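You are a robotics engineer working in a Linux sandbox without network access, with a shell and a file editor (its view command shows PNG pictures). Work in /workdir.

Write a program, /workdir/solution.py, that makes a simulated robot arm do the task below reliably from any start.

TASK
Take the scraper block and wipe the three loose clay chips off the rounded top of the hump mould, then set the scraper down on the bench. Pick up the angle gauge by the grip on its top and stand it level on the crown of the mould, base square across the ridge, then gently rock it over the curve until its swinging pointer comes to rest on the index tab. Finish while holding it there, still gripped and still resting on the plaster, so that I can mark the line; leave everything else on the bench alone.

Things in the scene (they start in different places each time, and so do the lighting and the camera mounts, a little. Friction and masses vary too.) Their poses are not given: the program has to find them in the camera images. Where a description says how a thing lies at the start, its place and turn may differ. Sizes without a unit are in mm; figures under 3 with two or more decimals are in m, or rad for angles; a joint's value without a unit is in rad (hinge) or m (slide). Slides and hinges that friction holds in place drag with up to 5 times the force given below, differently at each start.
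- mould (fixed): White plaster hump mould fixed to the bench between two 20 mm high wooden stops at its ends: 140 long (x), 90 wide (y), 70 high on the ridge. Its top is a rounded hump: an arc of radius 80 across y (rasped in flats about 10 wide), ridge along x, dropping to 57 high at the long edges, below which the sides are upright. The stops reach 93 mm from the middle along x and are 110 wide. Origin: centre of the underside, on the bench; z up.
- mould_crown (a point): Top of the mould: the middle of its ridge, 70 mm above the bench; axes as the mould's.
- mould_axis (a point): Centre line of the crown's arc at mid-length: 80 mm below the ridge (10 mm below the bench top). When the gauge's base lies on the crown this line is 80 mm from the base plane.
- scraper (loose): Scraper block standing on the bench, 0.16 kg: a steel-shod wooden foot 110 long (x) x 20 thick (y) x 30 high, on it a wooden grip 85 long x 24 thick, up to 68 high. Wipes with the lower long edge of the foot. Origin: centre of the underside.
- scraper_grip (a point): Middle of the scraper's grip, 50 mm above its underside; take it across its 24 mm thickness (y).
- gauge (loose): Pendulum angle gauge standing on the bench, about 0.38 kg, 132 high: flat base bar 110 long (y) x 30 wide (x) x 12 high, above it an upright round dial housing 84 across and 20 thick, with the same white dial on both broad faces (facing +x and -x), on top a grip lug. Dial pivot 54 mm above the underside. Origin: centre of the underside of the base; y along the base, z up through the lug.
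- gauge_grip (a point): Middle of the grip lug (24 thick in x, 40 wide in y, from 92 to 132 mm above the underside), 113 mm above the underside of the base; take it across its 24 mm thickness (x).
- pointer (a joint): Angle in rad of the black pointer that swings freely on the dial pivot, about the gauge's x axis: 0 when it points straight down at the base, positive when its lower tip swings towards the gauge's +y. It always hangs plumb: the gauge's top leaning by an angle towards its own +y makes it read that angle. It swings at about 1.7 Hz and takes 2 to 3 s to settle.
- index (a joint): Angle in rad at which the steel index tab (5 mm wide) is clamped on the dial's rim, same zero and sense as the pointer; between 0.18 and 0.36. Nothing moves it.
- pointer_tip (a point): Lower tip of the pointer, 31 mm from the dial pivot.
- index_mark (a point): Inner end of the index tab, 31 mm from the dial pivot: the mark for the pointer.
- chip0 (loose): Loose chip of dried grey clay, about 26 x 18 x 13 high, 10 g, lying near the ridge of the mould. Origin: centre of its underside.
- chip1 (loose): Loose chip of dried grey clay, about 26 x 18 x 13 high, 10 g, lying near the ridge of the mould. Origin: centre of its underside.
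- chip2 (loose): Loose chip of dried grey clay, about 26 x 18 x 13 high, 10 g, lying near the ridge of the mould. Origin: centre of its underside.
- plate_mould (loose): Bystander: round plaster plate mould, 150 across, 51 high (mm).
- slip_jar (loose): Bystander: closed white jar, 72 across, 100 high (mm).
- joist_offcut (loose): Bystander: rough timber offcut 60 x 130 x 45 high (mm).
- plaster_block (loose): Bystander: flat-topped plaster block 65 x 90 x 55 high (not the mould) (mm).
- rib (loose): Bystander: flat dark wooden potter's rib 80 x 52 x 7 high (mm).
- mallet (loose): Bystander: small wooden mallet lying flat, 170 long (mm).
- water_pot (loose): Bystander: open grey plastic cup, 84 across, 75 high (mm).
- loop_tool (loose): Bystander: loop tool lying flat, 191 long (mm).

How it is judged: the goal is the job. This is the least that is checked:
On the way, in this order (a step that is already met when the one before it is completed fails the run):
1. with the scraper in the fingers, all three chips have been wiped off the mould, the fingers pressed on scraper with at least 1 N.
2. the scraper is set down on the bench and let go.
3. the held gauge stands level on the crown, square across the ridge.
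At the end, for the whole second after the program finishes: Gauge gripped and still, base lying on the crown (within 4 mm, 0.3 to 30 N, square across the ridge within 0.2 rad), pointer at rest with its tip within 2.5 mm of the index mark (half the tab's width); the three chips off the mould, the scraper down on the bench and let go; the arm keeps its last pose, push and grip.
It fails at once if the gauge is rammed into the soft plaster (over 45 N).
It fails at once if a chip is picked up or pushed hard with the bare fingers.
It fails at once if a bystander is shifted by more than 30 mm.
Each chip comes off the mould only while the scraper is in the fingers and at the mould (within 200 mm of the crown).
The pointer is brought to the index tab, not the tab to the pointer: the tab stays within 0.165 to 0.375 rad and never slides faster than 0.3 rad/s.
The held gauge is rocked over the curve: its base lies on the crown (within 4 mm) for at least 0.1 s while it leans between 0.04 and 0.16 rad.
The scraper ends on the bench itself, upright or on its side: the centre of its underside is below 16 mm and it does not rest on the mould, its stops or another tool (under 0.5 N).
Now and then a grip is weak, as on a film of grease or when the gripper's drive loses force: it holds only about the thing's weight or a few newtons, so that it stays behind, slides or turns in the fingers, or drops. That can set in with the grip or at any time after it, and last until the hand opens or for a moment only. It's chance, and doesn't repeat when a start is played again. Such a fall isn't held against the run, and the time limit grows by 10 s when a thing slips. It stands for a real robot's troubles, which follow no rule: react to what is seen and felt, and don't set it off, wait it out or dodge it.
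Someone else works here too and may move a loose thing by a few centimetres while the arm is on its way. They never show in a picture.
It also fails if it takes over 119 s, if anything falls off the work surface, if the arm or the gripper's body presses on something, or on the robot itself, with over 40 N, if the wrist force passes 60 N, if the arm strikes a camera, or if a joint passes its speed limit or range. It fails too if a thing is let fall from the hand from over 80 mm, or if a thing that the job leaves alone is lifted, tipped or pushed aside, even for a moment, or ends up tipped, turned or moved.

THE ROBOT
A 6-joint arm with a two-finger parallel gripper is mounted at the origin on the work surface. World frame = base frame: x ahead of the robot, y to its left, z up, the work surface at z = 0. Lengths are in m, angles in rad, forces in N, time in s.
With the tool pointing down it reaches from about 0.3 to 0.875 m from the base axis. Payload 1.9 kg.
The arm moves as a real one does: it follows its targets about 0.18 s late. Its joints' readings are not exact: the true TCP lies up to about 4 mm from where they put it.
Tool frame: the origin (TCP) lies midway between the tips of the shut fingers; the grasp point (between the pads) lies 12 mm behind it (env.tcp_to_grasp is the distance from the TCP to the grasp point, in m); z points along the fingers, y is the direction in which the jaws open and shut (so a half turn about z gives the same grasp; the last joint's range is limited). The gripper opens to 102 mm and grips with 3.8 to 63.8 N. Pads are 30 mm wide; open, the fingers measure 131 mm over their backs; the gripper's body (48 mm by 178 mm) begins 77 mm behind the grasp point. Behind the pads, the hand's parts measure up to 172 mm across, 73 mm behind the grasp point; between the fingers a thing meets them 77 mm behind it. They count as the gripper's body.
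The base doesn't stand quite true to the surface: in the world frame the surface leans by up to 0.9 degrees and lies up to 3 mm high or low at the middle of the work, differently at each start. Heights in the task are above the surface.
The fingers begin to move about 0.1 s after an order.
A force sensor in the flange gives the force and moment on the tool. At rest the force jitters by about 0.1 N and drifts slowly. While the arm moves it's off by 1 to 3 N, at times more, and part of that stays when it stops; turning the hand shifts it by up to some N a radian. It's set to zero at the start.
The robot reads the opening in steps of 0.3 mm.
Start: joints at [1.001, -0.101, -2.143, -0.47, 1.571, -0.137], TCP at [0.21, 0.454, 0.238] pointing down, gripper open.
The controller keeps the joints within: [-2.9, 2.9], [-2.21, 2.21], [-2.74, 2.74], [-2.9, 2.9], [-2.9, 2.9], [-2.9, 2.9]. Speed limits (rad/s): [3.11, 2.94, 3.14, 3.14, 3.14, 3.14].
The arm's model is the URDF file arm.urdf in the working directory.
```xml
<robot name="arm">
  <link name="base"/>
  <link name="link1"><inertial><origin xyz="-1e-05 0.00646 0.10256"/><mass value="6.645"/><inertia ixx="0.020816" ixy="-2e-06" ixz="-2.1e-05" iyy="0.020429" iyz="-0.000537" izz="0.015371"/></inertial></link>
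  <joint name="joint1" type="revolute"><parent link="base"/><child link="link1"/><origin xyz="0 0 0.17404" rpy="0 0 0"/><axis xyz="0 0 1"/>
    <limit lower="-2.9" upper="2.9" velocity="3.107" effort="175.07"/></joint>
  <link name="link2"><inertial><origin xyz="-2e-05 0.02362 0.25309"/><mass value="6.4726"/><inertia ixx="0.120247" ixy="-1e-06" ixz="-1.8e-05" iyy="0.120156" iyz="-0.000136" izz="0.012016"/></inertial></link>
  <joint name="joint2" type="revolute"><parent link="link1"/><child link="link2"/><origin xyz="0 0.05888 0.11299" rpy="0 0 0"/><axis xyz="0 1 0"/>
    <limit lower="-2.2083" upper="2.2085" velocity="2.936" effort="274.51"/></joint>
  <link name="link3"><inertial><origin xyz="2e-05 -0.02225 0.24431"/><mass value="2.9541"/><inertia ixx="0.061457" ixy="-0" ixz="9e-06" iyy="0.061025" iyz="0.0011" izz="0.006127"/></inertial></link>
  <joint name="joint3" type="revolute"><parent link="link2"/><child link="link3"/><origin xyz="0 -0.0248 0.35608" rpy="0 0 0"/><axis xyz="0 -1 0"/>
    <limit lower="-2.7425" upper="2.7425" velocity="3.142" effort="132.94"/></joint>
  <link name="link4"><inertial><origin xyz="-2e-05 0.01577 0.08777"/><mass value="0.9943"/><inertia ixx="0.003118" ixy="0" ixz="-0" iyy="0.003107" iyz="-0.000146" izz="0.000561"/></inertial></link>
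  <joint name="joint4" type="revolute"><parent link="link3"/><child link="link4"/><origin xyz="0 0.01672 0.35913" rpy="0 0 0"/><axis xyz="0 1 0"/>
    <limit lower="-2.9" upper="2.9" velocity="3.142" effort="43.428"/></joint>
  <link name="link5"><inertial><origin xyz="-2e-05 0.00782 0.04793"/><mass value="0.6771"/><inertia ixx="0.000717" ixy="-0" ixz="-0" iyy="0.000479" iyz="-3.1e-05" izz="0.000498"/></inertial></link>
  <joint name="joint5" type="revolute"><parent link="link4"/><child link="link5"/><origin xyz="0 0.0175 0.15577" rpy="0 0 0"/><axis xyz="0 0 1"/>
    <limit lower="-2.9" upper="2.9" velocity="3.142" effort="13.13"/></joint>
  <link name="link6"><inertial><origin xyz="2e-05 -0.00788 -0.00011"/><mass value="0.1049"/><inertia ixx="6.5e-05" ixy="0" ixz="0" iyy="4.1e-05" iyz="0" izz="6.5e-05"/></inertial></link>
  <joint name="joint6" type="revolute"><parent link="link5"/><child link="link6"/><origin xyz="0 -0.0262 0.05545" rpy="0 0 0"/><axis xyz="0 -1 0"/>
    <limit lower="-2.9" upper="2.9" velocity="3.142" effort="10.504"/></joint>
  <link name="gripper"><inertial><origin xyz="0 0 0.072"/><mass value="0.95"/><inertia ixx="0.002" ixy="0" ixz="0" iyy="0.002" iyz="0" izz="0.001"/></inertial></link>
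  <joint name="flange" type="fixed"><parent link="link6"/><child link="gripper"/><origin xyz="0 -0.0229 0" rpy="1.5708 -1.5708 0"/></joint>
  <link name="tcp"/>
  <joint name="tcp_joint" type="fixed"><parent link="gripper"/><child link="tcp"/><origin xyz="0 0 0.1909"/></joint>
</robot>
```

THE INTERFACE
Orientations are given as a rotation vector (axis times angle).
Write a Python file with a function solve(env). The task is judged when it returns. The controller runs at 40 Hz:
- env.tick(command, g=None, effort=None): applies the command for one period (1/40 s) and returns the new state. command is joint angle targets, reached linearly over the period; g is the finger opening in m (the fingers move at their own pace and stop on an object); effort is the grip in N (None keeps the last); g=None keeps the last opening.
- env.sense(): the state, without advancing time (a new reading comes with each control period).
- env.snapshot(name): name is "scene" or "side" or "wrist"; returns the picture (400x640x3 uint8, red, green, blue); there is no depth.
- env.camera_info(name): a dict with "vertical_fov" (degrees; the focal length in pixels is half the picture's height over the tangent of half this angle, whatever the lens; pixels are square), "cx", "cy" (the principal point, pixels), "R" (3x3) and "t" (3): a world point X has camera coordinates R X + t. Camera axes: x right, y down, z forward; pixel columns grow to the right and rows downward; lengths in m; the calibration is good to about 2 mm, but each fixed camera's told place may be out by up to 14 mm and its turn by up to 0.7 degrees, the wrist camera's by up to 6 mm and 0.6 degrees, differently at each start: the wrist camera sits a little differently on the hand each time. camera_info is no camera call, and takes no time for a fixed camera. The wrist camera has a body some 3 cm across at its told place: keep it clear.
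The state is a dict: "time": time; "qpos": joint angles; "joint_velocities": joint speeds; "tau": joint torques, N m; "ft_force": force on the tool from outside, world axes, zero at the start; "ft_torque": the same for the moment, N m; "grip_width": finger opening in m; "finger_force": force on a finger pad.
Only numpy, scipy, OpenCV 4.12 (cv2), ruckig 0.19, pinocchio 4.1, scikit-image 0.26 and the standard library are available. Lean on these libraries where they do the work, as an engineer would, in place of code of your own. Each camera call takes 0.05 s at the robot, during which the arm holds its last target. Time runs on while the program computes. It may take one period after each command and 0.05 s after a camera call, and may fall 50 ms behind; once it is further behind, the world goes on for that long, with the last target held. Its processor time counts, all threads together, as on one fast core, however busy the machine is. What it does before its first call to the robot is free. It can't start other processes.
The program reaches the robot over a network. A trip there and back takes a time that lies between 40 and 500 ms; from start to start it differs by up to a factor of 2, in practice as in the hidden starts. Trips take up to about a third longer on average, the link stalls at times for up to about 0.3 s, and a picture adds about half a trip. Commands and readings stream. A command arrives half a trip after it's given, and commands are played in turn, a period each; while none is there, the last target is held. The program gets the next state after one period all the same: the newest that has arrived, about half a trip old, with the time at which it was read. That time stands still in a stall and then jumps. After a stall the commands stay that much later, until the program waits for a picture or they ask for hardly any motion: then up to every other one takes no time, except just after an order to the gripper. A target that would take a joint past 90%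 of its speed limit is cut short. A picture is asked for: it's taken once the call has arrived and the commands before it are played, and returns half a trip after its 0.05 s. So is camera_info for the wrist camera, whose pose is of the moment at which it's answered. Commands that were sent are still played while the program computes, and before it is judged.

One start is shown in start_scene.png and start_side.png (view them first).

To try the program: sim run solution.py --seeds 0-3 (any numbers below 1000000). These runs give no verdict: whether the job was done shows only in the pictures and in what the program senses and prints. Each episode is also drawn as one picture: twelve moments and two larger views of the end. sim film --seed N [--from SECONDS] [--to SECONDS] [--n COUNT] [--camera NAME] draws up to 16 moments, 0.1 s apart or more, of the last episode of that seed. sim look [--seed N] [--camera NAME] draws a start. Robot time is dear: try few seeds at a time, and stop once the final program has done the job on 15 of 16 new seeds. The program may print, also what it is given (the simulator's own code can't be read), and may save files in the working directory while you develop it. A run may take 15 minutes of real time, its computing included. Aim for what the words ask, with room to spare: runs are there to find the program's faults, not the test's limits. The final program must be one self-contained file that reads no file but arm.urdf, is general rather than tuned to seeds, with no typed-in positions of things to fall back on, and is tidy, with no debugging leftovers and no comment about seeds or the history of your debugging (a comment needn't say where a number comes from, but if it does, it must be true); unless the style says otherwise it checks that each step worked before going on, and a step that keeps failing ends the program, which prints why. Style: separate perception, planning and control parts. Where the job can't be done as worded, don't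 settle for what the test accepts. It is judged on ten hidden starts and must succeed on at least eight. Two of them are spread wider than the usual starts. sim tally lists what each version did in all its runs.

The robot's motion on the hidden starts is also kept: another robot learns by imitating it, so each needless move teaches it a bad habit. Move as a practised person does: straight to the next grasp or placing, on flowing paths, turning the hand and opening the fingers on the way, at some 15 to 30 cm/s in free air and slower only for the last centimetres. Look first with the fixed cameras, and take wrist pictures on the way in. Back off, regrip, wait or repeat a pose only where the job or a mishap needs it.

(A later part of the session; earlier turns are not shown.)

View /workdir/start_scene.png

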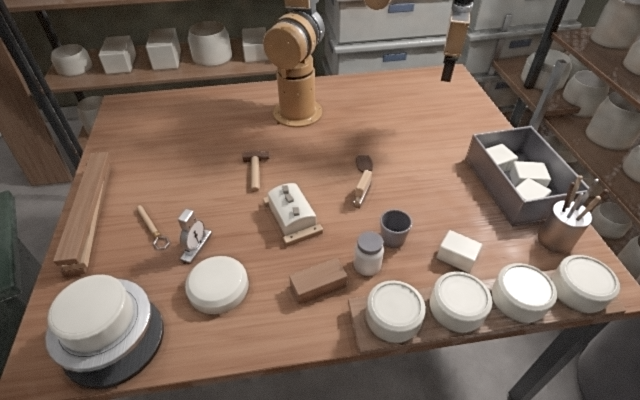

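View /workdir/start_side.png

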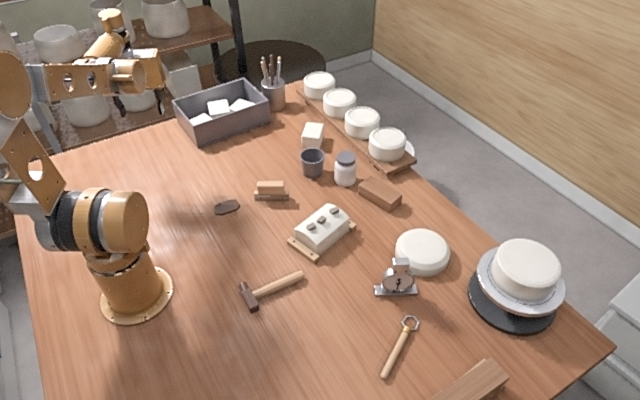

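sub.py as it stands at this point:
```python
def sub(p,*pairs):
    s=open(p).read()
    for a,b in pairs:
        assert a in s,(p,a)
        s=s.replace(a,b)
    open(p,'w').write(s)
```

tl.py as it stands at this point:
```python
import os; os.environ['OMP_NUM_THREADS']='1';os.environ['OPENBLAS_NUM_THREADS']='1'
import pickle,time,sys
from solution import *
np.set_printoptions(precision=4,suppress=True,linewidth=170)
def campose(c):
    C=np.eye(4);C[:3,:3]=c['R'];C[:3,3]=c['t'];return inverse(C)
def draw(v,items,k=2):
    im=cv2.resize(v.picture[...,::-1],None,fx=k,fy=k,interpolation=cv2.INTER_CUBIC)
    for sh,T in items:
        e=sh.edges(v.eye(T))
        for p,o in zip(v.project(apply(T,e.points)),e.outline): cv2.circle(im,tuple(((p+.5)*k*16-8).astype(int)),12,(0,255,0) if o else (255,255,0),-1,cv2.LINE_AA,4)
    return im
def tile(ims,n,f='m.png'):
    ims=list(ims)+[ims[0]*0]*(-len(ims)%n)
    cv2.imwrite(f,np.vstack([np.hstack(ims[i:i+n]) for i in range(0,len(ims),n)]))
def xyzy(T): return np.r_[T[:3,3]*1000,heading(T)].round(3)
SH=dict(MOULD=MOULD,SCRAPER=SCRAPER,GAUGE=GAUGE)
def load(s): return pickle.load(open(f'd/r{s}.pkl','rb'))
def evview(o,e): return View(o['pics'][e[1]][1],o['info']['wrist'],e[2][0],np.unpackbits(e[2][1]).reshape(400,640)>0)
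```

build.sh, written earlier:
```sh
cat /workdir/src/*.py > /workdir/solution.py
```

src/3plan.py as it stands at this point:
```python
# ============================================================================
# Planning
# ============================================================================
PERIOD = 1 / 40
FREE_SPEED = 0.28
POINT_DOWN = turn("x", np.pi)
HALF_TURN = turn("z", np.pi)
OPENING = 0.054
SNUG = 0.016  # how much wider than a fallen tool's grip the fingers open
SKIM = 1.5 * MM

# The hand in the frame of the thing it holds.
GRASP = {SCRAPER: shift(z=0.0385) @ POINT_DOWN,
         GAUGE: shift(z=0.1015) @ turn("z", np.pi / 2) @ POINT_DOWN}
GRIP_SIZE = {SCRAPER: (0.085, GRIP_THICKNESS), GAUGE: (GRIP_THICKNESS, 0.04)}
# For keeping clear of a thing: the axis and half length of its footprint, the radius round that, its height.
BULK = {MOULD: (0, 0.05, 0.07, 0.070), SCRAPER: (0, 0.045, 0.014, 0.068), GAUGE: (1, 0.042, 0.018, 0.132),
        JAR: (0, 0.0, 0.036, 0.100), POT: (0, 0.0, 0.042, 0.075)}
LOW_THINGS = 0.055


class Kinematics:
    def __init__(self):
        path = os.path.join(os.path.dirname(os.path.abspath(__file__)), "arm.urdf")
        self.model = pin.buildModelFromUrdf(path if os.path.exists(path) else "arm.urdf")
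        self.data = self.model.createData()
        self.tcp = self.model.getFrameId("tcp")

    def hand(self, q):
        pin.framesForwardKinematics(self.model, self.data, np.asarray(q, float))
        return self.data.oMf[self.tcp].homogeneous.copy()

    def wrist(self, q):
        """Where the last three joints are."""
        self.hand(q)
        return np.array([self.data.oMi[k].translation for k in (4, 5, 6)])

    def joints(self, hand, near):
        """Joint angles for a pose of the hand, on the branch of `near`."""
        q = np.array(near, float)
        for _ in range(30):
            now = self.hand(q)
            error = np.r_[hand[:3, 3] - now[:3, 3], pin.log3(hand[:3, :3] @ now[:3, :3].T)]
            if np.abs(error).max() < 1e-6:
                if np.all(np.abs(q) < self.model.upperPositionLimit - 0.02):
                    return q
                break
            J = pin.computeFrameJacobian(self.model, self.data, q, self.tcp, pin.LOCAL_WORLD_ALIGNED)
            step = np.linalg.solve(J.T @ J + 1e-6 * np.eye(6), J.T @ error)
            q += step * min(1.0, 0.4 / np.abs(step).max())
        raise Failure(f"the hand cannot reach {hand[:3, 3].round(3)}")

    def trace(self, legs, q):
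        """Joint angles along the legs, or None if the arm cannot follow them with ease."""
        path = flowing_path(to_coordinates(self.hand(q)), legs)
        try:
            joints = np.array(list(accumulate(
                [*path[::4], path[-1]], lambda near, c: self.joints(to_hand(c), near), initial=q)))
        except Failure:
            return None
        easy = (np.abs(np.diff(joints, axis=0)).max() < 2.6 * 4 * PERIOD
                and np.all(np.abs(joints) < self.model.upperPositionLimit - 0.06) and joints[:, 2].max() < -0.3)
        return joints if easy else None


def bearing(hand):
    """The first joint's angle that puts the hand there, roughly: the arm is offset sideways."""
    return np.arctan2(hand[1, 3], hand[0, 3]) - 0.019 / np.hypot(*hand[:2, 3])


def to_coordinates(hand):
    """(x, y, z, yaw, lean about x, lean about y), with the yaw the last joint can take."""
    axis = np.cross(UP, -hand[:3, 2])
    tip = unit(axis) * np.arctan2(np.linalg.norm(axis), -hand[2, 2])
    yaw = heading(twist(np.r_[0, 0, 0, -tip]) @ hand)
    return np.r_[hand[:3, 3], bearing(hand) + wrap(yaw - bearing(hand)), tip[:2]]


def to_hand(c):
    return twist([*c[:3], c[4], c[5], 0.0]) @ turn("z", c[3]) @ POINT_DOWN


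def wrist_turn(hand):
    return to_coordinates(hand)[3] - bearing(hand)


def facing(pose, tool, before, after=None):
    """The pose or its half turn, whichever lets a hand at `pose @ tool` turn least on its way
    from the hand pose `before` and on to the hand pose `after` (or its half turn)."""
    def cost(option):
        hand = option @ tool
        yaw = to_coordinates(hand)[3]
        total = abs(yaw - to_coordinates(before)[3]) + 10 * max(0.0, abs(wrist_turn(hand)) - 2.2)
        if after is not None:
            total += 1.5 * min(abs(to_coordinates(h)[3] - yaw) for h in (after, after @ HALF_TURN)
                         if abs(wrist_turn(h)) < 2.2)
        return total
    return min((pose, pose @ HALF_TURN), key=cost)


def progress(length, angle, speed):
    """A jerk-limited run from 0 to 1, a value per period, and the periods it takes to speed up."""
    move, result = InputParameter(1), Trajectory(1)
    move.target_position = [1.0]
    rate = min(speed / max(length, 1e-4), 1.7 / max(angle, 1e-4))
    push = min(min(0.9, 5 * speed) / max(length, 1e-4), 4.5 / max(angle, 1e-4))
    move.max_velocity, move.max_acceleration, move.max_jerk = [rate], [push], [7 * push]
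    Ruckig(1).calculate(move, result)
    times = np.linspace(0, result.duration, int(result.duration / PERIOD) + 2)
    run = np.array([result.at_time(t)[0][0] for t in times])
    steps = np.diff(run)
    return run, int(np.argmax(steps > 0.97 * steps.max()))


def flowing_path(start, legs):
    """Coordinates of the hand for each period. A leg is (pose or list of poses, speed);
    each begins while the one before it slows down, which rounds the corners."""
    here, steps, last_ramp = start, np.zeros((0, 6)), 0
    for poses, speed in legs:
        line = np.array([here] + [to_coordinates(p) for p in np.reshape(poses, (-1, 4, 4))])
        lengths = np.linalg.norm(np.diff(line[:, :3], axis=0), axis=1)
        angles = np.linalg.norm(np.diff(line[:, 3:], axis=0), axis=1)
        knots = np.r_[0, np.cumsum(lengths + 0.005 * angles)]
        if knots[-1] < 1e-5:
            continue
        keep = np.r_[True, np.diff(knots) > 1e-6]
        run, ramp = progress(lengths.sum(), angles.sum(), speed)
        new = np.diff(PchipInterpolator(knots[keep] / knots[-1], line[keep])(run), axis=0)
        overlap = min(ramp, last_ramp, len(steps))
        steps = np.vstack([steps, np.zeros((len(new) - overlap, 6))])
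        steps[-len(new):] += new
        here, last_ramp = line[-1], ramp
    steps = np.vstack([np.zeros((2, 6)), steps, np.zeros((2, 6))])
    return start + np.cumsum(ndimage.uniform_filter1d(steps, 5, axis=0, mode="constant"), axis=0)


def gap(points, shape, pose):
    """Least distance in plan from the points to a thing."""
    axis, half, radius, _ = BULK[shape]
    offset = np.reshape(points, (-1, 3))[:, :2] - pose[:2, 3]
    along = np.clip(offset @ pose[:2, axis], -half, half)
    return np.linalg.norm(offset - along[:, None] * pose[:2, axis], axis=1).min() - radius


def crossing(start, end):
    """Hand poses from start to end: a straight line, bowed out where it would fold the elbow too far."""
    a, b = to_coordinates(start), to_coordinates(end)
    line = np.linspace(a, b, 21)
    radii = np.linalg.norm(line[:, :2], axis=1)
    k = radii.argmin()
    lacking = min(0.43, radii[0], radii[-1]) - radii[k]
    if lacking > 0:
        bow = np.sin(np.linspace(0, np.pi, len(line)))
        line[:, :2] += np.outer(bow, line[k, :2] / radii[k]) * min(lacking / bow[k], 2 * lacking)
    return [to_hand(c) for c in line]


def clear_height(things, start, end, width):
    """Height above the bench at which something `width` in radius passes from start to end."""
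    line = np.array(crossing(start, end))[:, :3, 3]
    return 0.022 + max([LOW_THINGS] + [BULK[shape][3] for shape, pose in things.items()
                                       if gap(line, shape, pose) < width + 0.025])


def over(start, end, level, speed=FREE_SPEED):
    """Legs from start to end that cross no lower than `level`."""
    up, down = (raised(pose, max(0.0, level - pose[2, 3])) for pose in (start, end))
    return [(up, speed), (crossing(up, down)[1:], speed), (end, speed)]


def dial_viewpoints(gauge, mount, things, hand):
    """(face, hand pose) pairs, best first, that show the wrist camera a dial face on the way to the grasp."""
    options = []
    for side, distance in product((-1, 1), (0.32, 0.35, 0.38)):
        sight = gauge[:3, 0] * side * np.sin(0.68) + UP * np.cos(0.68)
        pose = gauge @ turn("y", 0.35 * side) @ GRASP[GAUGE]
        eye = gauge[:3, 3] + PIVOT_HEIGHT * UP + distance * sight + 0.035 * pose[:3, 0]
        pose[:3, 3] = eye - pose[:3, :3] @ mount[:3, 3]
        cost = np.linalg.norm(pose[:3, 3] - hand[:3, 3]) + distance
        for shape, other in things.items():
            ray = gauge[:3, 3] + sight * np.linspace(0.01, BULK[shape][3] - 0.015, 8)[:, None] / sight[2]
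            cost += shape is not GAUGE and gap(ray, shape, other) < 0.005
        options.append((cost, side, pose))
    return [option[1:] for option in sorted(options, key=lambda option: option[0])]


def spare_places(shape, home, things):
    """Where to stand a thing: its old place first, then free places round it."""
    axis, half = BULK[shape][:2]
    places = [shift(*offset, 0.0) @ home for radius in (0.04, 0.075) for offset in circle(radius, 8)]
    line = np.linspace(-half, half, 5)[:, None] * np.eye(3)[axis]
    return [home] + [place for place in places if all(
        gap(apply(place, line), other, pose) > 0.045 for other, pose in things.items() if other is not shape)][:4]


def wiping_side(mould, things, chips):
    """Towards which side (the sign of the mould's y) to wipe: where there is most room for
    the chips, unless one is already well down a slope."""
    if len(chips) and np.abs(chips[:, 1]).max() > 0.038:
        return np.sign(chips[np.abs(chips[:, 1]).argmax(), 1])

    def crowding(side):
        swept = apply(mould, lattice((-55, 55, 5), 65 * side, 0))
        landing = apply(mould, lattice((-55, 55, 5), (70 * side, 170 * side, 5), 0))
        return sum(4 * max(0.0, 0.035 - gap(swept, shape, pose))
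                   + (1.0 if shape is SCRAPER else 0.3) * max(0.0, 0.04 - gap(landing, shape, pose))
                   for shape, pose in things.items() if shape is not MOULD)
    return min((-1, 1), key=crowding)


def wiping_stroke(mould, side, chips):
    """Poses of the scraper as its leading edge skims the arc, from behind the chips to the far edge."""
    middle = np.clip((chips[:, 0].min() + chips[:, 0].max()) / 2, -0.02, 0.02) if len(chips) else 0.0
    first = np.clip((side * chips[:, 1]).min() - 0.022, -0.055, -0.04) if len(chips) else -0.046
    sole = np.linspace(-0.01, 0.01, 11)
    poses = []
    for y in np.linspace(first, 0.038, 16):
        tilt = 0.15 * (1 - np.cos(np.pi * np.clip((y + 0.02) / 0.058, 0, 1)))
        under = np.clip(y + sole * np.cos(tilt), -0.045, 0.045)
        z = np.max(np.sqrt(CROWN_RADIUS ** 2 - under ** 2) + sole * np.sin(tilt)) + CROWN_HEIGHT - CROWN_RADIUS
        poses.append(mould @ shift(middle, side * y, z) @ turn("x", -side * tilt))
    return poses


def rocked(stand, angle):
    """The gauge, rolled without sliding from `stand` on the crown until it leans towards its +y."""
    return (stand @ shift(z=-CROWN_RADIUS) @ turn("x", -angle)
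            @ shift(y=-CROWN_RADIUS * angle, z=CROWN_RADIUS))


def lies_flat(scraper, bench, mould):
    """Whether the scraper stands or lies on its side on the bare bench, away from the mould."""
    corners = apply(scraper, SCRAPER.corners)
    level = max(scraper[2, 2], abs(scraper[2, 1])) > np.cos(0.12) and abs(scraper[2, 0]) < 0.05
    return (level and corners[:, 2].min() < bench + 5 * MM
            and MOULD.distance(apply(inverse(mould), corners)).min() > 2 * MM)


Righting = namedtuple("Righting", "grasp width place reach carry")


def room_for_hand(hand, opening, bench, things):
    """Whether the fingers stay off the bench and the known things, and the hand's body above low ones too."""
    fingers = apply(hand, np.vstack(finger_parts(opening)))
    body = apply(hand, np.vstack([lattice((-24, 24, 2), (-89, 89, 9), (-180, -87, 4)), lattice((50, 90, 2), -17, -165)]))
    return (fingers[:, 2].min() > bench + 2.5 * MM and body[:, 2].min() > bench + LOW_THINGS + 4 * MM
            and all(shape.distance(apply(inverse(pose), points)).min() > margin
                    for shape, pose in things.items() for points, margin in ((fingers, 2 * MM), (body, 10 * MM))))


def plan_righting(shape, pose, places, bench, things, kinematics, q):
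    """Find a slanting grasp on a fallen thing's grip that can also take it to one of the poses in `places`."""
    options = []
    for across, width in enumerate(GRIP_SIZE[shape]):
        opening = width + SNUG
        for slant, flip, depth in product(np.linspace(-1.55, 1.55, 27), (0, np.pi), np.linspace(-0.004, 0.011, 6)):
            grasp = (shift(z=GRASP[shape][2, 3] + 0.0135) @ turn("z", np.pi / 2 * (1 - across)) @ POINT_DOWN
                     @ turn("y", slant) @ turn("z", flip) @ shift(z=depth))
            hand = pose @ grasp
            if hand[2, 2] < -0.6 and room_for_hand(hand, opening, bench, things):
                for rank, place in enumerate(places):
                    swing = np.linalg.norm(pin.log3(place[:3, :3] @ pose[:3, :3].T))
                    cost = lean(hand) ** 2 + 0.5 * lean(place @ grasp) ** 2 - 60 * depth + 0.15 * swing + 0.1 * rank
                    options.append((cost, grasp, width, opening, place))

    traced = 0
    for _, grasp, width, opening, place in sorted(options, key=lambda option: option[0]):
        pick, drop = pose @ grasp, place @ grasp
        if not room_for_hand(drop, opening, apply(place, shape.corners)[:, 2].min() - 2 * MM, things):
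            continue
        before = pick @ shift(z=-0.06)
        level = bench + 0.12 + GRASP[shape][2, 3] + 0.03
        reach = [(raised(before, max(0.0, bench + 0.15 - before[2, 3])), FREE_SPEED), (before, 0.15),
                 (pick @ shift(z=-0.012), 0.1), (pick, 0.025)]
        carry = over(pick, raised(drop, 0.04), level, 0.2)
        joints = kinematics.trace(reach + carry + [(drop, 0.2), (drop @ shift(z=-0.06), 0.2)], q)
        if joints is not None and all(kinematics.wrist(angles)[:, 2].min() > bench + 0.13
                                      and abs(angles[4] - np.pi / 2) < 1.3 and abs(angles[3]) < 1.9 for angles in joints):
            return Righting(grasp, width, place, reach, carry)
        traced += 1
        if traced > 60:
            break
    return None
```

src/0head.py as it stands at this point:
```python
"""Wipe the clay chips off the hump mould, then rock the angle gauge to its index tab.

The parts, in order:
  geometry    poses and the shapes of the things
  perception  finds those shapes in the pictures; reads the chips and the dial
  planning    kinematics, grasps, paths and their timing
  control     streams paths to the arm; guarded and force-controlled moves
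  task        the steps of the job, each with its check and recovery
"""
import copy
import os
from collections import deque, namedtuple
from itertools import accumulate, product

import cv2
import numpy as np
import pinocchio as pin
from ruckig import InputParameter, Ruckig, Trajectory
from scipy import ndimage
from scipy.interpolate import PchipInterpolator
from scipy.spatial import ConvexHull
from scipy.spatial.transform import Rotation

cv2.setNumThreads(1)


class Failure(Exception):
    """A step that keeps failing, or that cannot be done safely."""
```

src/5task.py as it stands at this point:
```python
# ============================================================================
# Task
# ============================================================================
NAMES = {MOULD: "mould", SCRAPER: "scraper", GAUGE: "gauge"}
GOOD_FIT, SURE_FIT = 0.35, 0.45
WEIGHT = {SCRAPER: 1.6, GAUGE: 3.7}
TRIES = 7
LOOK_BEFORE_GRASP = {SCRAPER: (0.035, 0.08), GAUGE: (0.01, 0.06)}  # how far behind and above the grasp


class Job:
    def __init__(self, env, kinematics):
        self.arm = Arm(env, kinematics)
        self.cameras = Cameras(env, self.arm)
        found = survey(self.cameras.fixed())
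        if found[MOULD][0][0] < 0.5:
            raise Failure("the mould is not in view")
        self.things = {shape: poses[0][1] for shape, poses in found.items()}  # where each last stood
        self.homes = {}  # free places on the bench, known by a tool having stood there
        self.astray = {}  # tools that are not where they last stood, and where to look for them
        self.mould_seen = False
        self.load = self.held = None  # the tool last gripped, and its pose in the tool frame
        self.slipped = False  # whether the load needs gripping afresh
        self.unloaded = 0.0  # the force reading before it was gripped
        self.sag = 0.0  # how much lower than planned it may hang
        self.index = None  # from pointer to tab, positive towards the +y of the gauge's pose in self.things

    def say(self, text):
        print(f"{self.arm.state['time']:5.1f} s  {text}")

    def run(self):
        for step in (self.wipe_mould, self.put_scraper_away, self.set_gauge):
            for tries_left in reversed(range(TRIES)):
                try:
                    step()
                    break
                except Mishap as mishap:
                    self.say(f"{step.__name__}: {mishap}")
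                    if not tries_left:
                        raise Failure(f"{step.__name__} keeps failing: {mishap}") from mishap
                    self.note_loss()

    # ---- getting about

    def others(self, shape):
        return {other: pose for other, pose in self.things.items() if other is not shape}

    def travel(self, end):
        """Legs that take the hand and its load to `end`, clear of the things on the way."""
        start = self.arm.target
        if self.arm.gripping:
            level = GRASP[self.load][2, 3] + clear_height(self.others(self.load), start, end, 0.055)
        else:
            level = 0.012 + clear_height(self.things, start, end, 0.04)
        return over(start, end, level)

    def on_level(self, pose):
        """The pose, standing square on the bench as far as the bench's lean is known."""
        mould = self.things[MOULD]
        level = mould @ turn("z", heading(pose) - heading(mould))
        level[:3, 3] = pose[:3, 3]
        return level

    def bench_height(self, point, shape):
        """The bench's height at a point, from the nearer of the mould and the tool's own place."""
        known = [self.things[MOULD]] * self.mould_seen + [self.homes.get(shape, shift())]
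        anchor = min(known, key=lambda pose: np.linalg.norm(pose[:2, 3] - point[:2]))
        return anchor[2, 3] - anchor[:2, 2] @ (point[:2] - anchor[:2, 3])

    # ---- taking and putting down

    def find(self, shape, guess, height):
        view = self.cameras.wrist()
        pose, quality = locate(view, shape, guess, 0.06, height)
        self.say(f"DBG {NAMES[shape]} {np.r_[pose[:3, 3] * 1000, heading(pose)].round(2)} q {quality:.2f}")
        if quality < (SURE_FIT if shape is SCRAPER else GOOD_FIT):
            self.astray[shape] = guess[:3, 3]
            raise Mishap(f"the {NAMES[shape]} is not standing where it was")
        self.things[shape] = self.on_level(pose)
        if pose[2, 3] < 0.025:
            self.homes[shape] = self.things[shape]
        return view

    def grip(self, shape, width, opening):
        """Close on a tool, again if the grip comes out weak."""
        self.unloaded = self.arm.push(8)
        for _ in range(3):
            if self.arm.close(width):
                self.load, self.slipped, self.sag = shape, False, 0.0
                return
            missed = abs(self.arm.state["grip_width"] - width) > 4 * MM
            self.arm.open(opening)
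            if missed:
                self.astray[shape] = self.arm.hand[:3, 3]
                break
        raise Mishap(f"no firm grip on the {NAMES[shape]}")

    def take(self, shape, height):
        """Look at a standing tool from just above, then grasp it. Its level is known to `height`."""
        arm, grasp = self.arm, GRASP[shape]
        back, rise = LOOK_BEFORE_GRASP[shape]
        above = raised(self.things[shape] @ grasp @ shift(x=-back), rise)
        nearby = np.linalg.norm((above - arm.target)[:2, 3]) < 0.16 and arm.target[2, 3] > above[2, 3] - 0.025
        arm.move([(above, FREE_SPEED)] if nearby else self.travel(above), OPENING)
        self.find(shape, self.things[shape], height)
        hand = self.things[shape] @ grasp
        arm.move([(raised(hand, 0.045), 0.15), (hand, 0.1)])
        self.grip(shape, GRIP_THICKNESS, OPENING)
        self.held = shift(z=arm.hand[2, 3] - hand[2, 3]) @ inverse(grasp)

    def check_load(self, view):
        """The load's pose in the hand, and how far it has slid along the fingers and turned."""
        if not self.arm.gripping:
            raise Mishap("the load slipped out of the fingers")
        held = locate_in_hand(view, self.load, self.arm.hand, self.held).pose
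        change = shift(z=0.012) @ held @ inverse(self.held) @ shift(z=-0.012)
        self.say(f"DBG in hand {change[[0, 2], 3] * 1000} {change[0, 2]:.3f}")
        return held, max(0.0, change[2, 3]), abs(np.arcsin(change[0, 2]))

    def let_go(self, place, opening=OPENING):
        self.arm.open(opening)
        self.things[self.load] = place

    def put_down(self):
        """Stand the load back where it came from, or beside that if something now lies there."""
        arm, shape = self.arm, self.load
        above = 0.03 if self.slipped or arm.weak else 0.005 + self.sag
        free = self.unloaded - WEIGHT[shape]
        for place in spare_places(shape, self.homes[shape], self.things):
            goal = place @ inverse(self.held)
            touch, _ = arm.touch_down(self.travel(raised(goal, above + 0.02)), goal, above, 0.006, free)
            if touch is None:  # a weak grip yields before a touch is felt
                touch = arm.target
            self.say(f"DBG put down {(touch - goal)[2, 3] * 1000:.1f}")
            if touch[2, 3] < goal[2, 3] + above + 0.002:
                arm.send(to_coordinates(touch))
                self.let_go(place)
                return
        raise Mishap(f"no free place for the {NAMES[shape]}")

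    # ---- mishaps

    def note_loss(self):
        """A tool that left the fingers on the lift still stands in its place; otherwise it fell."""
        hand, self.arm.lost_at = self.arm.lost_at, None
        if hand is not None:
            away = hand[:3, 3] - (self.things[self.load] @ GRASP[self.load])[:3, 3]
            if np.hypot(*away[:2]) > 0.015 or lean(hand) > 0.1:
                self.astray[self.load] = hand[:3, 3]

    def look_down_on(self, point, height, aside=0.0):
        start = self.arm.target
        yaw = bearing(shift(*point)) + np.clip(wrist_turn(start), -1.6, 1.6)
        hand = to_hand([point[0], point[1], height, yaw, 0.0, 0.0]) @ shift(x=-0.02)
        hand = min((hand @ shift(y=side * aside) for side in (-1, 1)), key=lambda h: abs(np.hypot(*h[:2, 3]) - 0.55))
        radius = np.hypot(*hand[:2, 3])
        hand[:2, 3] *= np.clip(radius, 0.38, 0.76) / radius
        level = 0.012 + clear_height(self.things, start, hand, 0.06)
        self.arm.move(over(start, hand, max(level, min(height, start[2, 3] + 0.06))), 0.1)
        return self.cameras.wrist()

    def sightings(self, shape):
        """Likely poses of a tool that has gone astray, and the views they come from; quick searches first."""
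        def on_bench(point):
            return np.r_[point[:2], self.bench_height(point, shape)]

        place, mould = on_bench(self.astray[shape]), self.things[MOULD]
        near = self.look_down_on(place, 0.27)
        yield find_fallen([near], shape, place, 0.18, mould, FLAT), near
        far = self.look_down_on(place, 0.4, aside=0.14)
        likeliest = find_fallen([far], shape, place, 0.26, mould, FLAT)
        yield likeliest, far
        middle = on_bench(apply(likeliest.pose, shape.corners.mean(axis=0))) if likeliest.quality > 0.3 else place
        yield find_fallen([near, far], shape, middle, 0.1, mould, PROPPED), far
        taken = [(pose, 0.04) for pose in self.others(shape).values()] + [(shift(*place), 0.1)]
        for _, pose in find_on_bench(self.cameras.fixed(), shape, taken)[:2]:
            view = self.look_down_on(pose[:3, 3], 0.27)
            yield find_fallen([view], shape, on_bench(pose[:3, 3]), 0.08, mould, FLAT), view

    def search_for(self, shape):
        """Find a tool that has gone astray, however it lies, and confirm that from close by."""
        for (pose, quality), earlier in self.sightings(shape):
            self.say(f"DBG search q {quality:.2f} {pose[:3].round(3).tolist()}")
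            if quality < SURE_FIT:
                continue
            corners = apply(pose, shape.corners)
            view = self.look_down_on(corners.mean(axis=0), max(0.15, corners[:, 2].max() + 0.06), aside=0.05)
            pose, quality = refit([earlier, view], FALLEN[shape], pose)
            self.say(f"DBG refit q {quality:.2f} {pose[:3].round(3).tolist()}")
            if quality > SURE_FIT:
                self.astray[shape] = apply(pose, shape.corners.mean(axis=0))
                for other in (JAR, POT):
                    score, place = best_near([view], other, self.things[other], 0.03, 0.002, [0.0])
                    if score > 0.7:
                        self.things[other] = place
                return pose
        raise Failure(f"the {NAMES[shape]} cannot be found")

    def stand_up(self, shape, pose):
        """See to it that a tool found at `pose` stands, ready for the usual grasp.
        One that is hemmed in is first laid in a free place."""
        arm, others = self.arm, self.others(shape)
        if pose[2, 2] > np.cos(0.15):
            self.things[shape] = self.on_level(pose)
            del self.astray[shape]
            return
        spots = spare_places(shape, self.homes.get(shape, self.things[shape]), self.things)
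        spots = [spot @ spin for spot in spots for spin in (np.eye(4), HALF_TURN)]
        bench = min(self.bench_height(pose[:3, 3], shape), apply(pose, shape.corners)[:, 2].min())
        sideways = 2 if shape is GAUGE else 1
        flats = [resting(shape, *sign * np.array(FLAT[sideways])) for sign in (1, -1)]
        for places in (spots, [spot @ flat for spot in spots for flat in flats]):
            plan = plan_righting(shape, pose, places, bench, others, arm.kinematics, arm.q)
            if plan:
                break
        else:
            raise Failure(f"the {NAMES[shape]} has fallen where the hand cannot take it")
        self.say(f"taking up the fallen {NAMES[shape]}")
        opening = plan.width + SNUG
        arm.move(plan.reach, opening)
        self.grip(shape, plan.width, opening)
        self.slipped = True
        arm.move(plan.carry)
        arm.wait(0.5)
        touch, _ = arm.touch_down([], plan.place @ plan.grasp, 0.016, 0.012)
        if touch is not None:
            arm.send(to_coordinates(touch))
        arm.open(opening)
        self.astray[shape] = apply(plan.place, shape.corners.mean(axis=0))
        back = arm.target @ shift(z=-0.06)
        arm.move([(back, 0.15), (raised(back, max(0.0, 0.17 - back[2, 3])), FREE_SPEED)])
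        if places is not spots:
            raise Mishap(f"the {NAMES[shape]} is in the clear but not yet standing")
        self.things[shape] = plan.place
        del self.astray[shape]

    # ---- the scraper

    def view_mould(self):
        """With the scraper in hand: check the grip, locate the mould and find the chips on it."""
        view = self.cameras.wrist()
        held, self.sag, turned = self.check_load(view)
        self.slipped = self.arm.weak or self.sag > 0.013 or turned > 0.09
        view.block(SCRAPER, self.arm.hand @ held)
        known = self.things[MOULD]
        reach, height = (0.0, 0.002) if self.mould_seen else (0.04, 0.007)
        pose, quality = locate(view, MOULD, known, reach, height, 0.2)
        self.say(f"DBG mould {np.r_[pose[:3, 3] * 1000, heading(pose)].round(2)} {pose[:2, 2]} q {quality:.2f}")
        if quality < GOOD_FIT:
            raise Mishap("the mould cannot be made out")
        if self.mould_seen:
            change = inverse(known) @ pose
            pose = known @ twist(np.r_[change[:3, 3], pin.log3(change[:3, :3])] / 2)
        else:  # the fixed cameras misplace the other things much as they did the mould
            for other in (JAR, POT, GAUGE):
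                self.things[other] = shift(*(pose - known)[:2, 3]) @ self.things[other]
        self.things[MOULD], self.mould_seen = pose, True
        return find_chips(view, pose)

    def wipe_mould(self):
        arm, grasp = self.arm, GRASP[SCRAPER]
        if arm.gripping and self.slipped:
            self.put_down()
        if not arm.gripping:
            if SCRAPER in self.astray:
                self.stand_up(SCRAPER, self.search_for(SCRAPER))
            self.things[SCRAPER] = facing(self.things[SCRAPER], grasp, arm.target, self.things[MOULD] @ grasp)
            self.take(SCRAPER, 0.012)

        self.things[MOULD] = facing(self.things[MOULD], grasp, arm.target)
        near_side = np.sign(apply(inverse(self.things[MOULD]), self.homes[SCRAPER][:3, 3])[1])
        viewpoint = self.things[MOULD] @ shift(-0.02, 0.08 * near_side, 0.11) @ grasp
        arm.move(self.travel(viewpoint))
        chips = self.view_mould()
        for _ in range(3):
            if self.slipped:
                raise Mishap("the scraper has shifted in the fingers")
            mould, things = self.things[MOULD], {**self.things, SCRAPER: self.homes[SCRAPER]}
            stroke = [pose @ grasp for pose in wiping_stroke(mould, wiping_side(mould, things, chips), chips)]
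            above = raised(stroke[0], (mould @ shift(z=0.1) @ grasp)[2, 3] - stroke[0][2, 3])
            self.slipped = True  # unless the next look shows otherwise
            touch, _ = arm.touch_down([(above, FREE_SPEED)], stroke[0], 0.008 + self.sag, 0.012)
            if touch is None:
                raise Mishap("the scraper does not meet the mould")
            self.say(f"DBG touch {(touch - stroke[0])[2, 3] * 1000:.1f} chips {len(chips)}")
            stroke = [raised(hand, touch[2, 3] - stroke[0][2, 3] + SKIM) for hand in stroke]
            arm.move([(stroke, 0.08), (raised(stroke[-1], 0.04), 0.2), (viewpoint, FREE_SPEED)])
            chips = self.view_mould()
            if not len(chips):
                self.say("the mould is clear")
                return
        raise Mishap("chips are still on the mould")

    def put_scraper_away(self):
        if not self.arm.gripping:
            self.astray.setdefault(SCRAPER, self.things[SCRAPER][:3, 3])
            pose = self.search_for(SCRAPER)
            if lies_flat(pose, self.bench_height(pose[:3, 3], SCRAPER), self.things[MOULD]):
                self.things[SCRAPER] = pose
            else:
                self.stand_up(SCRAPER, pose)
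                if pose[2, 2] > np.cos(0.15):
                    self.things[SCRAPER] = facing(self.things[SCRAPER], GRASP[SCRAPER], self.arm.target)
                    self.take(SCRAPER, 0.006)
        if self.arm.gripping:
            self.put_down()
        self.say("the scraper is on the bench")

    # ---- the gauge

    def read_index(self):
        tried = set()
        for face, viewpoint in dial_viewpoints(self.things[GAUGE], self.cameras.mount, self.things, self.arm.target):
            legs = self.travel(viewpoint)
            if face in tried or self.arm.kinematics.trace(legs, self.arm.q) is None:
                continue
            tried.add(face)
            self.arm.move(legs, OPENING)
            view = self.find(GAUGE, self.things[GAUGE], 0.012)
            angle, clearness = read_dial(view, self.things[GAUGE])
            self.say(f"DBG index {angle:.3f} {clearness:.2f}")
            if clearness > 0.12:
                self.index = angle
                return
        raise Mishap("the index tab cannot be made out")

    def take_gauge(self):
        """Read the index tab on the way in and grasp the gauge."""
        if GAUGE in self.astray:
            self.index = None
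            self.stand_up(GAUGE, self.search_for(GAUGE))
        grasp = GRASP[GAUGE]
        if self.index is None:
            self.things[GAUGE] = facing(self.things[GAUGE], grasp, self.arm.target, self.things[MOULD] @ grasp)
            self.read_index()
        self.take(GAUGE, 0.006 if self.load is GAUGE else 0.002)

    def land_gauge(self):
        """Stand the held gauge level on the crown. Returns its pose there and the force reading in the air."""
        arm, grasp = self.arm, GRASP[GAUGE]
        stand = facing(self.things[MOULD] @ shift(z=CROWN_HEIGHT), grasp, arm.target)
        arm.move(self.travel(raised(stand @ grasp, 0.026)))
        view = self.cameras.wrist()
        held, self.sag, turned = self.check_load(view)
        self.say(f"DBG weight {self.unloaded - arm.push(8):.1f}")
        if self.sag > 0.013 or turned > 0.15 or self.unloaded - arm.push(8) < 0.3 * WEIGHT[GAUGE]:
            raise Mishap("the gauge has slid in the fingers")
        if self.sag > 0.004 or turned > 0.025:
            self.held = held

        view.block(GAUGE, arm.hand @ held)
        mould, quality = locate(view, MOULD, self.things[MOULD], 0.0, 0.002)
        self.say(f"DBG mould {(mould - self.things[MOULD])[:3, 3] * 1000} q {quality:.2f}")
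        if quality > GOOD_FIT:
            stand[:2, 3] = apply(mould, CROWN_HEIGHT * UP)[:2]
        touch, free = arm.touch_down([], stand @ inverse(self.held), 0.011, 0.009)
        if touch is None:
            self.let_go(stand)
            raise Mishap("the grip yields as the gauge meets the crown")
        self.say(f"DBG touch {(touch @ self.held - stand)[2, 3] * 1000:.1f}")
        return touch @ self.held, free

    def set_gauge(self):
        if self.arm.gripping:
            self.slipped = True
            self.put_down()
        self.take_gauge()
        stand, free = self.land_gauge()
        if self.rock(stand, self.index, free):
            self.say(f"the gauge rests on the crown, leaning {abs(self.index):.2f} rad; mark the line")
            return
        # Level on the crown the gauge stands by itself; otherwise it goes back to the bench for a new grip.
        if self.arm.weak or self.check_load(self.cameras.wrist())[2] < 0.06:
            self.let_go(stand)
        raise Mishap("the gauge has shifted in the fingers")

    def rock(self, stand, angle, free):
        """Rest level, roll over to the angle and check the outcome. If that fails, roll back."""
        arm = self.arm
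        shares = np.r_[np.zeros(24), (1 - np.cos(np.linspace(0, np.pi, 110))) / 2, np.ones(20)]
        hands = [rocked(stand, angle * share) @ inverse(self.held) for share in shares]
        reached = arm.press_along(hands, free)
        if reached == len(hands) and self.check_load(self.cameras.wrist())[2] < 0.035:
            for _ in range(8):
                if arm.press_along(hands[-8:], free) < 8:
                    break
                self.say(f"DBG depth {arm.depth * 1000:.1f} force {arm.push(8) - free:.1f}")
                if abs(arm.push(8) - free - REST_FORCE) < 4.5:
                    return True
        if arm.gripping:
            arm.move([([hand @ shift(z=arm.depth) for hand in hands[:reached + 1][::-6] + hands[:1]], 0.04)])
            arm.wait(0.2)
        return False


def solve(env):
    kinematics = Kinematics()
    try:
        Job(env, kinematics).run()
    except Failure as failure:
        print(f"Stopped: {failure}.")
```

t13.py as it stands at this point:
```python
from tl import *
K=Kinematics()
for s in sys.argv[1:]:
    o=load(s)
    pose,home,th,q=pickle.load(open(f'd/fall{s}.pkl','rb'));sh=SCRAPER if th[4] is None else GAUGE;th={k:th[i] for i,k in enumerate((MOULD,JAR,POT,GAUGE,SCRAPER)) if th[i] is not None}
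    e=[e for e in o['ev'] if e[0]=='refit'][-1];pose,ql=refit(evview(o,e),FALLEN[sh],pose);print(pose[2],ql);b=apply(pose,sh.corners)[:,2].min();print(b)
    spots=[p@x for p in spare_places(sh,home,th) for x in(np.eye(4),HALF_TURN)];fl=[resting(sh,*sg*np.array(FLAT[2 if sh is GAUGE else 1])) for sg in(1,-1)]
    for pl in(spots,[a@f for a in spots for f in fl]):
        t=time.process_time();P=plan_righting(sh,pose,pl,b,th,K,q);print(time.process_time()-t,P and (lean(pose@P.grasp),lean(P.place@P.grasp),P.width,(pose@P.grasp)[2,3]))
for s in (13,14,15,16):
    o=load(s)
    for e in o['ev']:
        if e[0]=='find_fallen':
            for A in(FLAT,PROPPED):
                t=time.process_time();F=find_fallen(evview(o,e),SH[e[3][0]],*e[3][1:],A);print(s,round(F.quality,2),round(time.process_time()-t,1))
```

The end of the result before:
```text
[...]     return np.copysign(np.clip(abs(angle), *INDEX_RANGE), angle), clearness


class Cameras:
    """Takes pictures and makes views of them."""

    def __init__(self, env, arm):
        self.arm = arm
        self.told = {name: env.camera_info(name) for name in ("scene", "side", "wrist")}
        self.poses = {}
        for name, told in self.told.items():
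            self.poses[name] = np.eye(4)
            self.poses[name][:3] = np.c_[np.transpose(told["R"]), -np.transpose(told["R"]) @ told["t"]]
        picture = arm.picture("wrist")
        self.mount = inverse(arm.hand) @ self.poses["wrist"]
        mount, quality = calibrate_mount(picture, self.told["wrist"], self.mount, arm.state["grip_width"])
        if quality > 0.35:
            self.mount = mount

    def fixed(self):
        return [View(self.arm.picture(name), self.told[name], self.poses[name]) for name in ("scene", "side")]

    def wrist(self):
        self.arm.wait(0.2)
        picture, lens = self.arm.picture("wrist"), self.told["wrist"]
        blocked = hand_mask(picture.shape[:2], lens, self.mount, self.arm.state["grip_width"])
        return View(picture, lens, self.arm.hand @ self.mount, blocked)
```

```bash
cd /workdir && python - <<'EOF'
import re
s=open('src/3plan.py').read()
i=s.index('def plan_righting')
s=s[:i]+'''def righting_places(shape, pose, home, things):
    """Free places for a fallen thing: those to stand it in, and those to lay it in
    with its top along the arm's swing, from where the wrist can stand it up."""
    lying = shift(*apply(pose, shape.corners.mean(axis=0))[:2], home[2, 3])
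    flat = resting(shape, *FLAT[2 if shape is GAUGE else 1])
    standing, laid = [], []
    for spot in spare_places(shape, home, things) + [lying]:
        standing += [spot @ turn("z", angle) for angle in np.arange(12) * np.pi / 6]
        across = bearing(spot) - np.arctan2(flat[1, 2], flat[0, 2])
        laid += [shift(*spot[:3, 3]) @ turn("z", across + side * np.pi / 2) @ flat for side in (-1, 1)]
    return [[place for place in places if all(
        gap(apply(place, shape.corners), other, at) > 0.02 for other, at in things.items())]
        for places in (standing, laid)]


def plan_righting(shape, pose, places, bench, things, kinematics, q):
    """Find a slanting grasp on a fallen thing's grip that can also take it to one of the poses in `places`."""
    def awkwardness(hand):
        """The wrist slants the hand sideways with ease, but not along the arm."""
        outward = hand[:2, 2] @ unit(hand[:2, 3])
        return lean(hand) ** 2 + 2 * outward ** 2 + outward + 10 * (abs(wrist_turn(hand)) > 2.5)

    options = []
    for (across, width), slant, flip in product(enumerate(GRIP_SIZE[shape]), np.linspace(-1.5, 1.5, 21), (0, np.pi)):
        for depth in np.linspace(0.011, -0.004, 6):
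            grasp = (shift(z=GRASP[shape][2, 3] + 0.0135) @ turn("z", np.pi / 2 * (1 - across)) @ POINT_DOWN
                     @ turn("y", slant) @ turn("z", flip) @ shift(z=depth))
            pick = pose @ grasp
            if pick[2, 2] < -0.5 and room_for_hand(pick, width + SNUG, bench, things):
                cost = awkwardness(pick) - 60 * depth
                options += [(cost + 0.6 * awkwardness(place @ grasp) + 0.5 * rank / len(places)
                             + 0.15 * abs(wrist_turn(place @ grasp) - wrist_turn(pick)), grasp, width, place)
                            for rank, place in enumerate(places) if (place @ grasp)[2, 2] < -0.3]
                break

    roomy = ((grasp, width, place) for _, grasp, width, place in sorted(options, key=lambda option: option[0])
             if room_for_hand(place @ grasp, width + SNUG, apply(place, shape.corners)[:, 2].min() - 2 * MM, things))
    for grasp, width, place in islice(roomy, 40):
        pick, drop = pose @ grasp, place @ grasp
        before = pick @ shift(z=-0.06)
        reach = [(raised(before, max(0.0, bench + 0.15 - before[2, 3])), FREE_SPEED), (before, 0.15),
                 (pick @ shift(z=-0.012), 0.1), (pick, 0.025)]
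        carry = over(pick, raised(drop, 0.04), bench + GRASP[shape][2, 3] + 0.15, 0.2)
        joints = kinematics.trace(reach + carry + [(drop, 0.2), (drop @ shift(z=-0.06), 0.2)], q)
        if joints is not None and all(abs(angles[4] - np.pi / 2) < 1.3 and abs(angles[3]) < 1.9
                                      and kinematics.wrist(angles)[:, 2].min() > bench + 0.13 for angles in joints):
            return Righting(grasp, width, place, reach, carry)
    return None


'''
open('src/3plan.py','w').write(s)
from sub import sub
sub('src/0head.py',('accumulate, product','accumulate, islice, product'))
sub('src/5task.py',('''        spots = spare_places(shape, self.homes.get(shape, self.things[shape]), self.things)
        spots = [spot @ spin for spot in spots for spin in (np.eye(4), HALF_TURN)]
        bench = min(self.bench_height(pose[:3, 3], shape), apply(pose, shape.corners)[:, 2].min())
        sideways = 2 if shape is GAUGE else 1
        flats = [resting(shape, *sign * np.array(FLAT[sideways])) for sign in (1, -1)]
        for places in (spots, [spot @ flat for spot in spots for flat in flats]):
''','''        standing, laid = righting_places(shape, pose, self.homes.get(shape, self.things[shape]), others)
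        bench = self.bench_height(pose[:3, 3], shape)
        pose = raised(pose, max(0.0, bench - MM - apply(pose, shape.corners)[:, 2].min()))
        for places in [standing] + [laid] * (self.relaid < 2):
'''),('''        if places is not spots:
''','''        if places is laid:
            self.relaid += 1
'''),('''        self.mould_seen = False
''','''        self.relaid = 0  # how often a fallen tool has been moved into the clear
        self.mould_seen = False
'''))
EOF
sh build.sh; cat > t15.py <<'EOF'
from tl import *
import time
K=Kinematics()
for s,sh in((17,SCRAPER),(20,GAUGE)):
  pose,home,th,q=pickle.load(open(f'd/fall{s}.pkl','rb'))
  th={(MOULD,JAR,POT,GAUGE,SCRAPER)[i]:v for i,v in th.items() if v is not None}
  print(pose.round(2),home[:3,3])
  for a in np.arange(8)*np.pi/4:
    c=apply(pose,sh.corners.mean(0))
    P=shift(*c)@turn('z',a)@shift(*-c)@pose
    b=apply(P,sh.corners)[:,2].min()+0.001
    t=time.time()
    st,la=righting_places(sh,P,home,th)
    p=plan_righting(sh,P,st,b,th,K,q);w='stand'
    if not p: p=plan_righting(sh,P,la,b,th,K,q);w='lay'
    print(s,round(a,2),len(st),len(la),w,p and (round(lean(P@p.grasp),2),round(lean(p.place@p.grasp),2),p.width,(P@p.grasp)[2,3].round(4)-b,p.place[:2,3].round(2)),round(time.time()-t,2))
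EOF
python t15.py
```

```text
[[ 0.81 -0.   -0.58  0.48]
 [-0.58 -0.   -0.81  0.25]
 [ 0.    1.   -0.    0.02]
 [ 0.    0.    0.    1.  ]] [0.4632 0.2186 0.0062]
17 0.0 72 12 lay (np.float64(0.07), np.float64(0.07), 0.085, np.float64(0.005856494995744883), array([0.45, 0.25])) 0.72
17 0.79 72 12 stand (np.float64(0.52), np.float64(1.05), 0.085, np.float64(0.011656494995744882), array([0.46, 0.22])) 0.2
17 1.57 72 12 stand (np.float64(0.52), np.float64(1.05), 0.085, np.float64(0.011656494995744882), array([0.46, 0.22])) 0.19
17 2.36 72 12 stand (np.float64(0.52), np.float64(1.05), 0.085, np.float64(0.011656494995744882), array([0.46, 0.22])) 0.24
17 3.14 72 12 stand (np.float64(0.52), np.float64(1.05), 0.085, np.float64(0.011656494995744882), array([0.46, 0.22])) 0.22
17 3.93 72 12 stand (np.float64(0.52), np.float64(1.05), 0.085, np.float64(0.011656494995744882), array([0.46, 0.22])) 0.18
17 4.71 72 12 stand (np.float64(0.52), np.float64(1.05), 0.085, np.float64(0.011656494995744882), array([0.46, 0.22])) 0.18
17 5.5 72 12 lay (np.float64(0.07), np.float64(0.07), 0.085, np.float64(0.005856494995744883), array([0.48, 0.19])) 0.69
[[ 0.    0.39  0.92  0.49]
 [ 0.    0.92 -0.39  0.29]
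 [-1.    0.   -0.    0.02]
 [ 0.    0.    0.    1.  ]] [0.553  0.2244 0.0023]
20 0.0 62 3 lay (np.float64(0.07), np.float64(0.07), 0.04, np.float64(0.005731459307609924), array([0.5 , 0.31])) 0.09
20 0.79 62 3 stand (np.float64(0.37), np.float64(1.19), 0.04, np.float64(0.009031459307609922), array([0.55, 0.22])) 0.13
20 1.57 62 3 stand (np.float64(0.37), np.float64(1.19), 0.04, np.float64(0.009031459307609922), array([0.55, 0.22])) 0.13
20 2.36 62 3 stand (np.float64(0.37), np.float64(1.19), 0.04, np.float64(0.009031459307609922), array([0.55, 0.22])) 0.13
20 3.14 62 3 stand (np.float64(0.37), np.float64(1.19), 0.04, np.float64(0.009031459307609922), array([0.55, 0.22])) 0.13
20 3.93 62 3 lay (np.float64(0.07), np.float64(0.07), 0.04, np.float64(0.005731459307609924), array([0.5 , 0.31])) 0.67
20 4.71 62 3 stand (np.float64(0.37), np.float64(1.2), 0.04, np.float64(0.009031459307609922), array([0.55, 0.26])) 0.12
20 5.5 62 3 lay None 0.08
```

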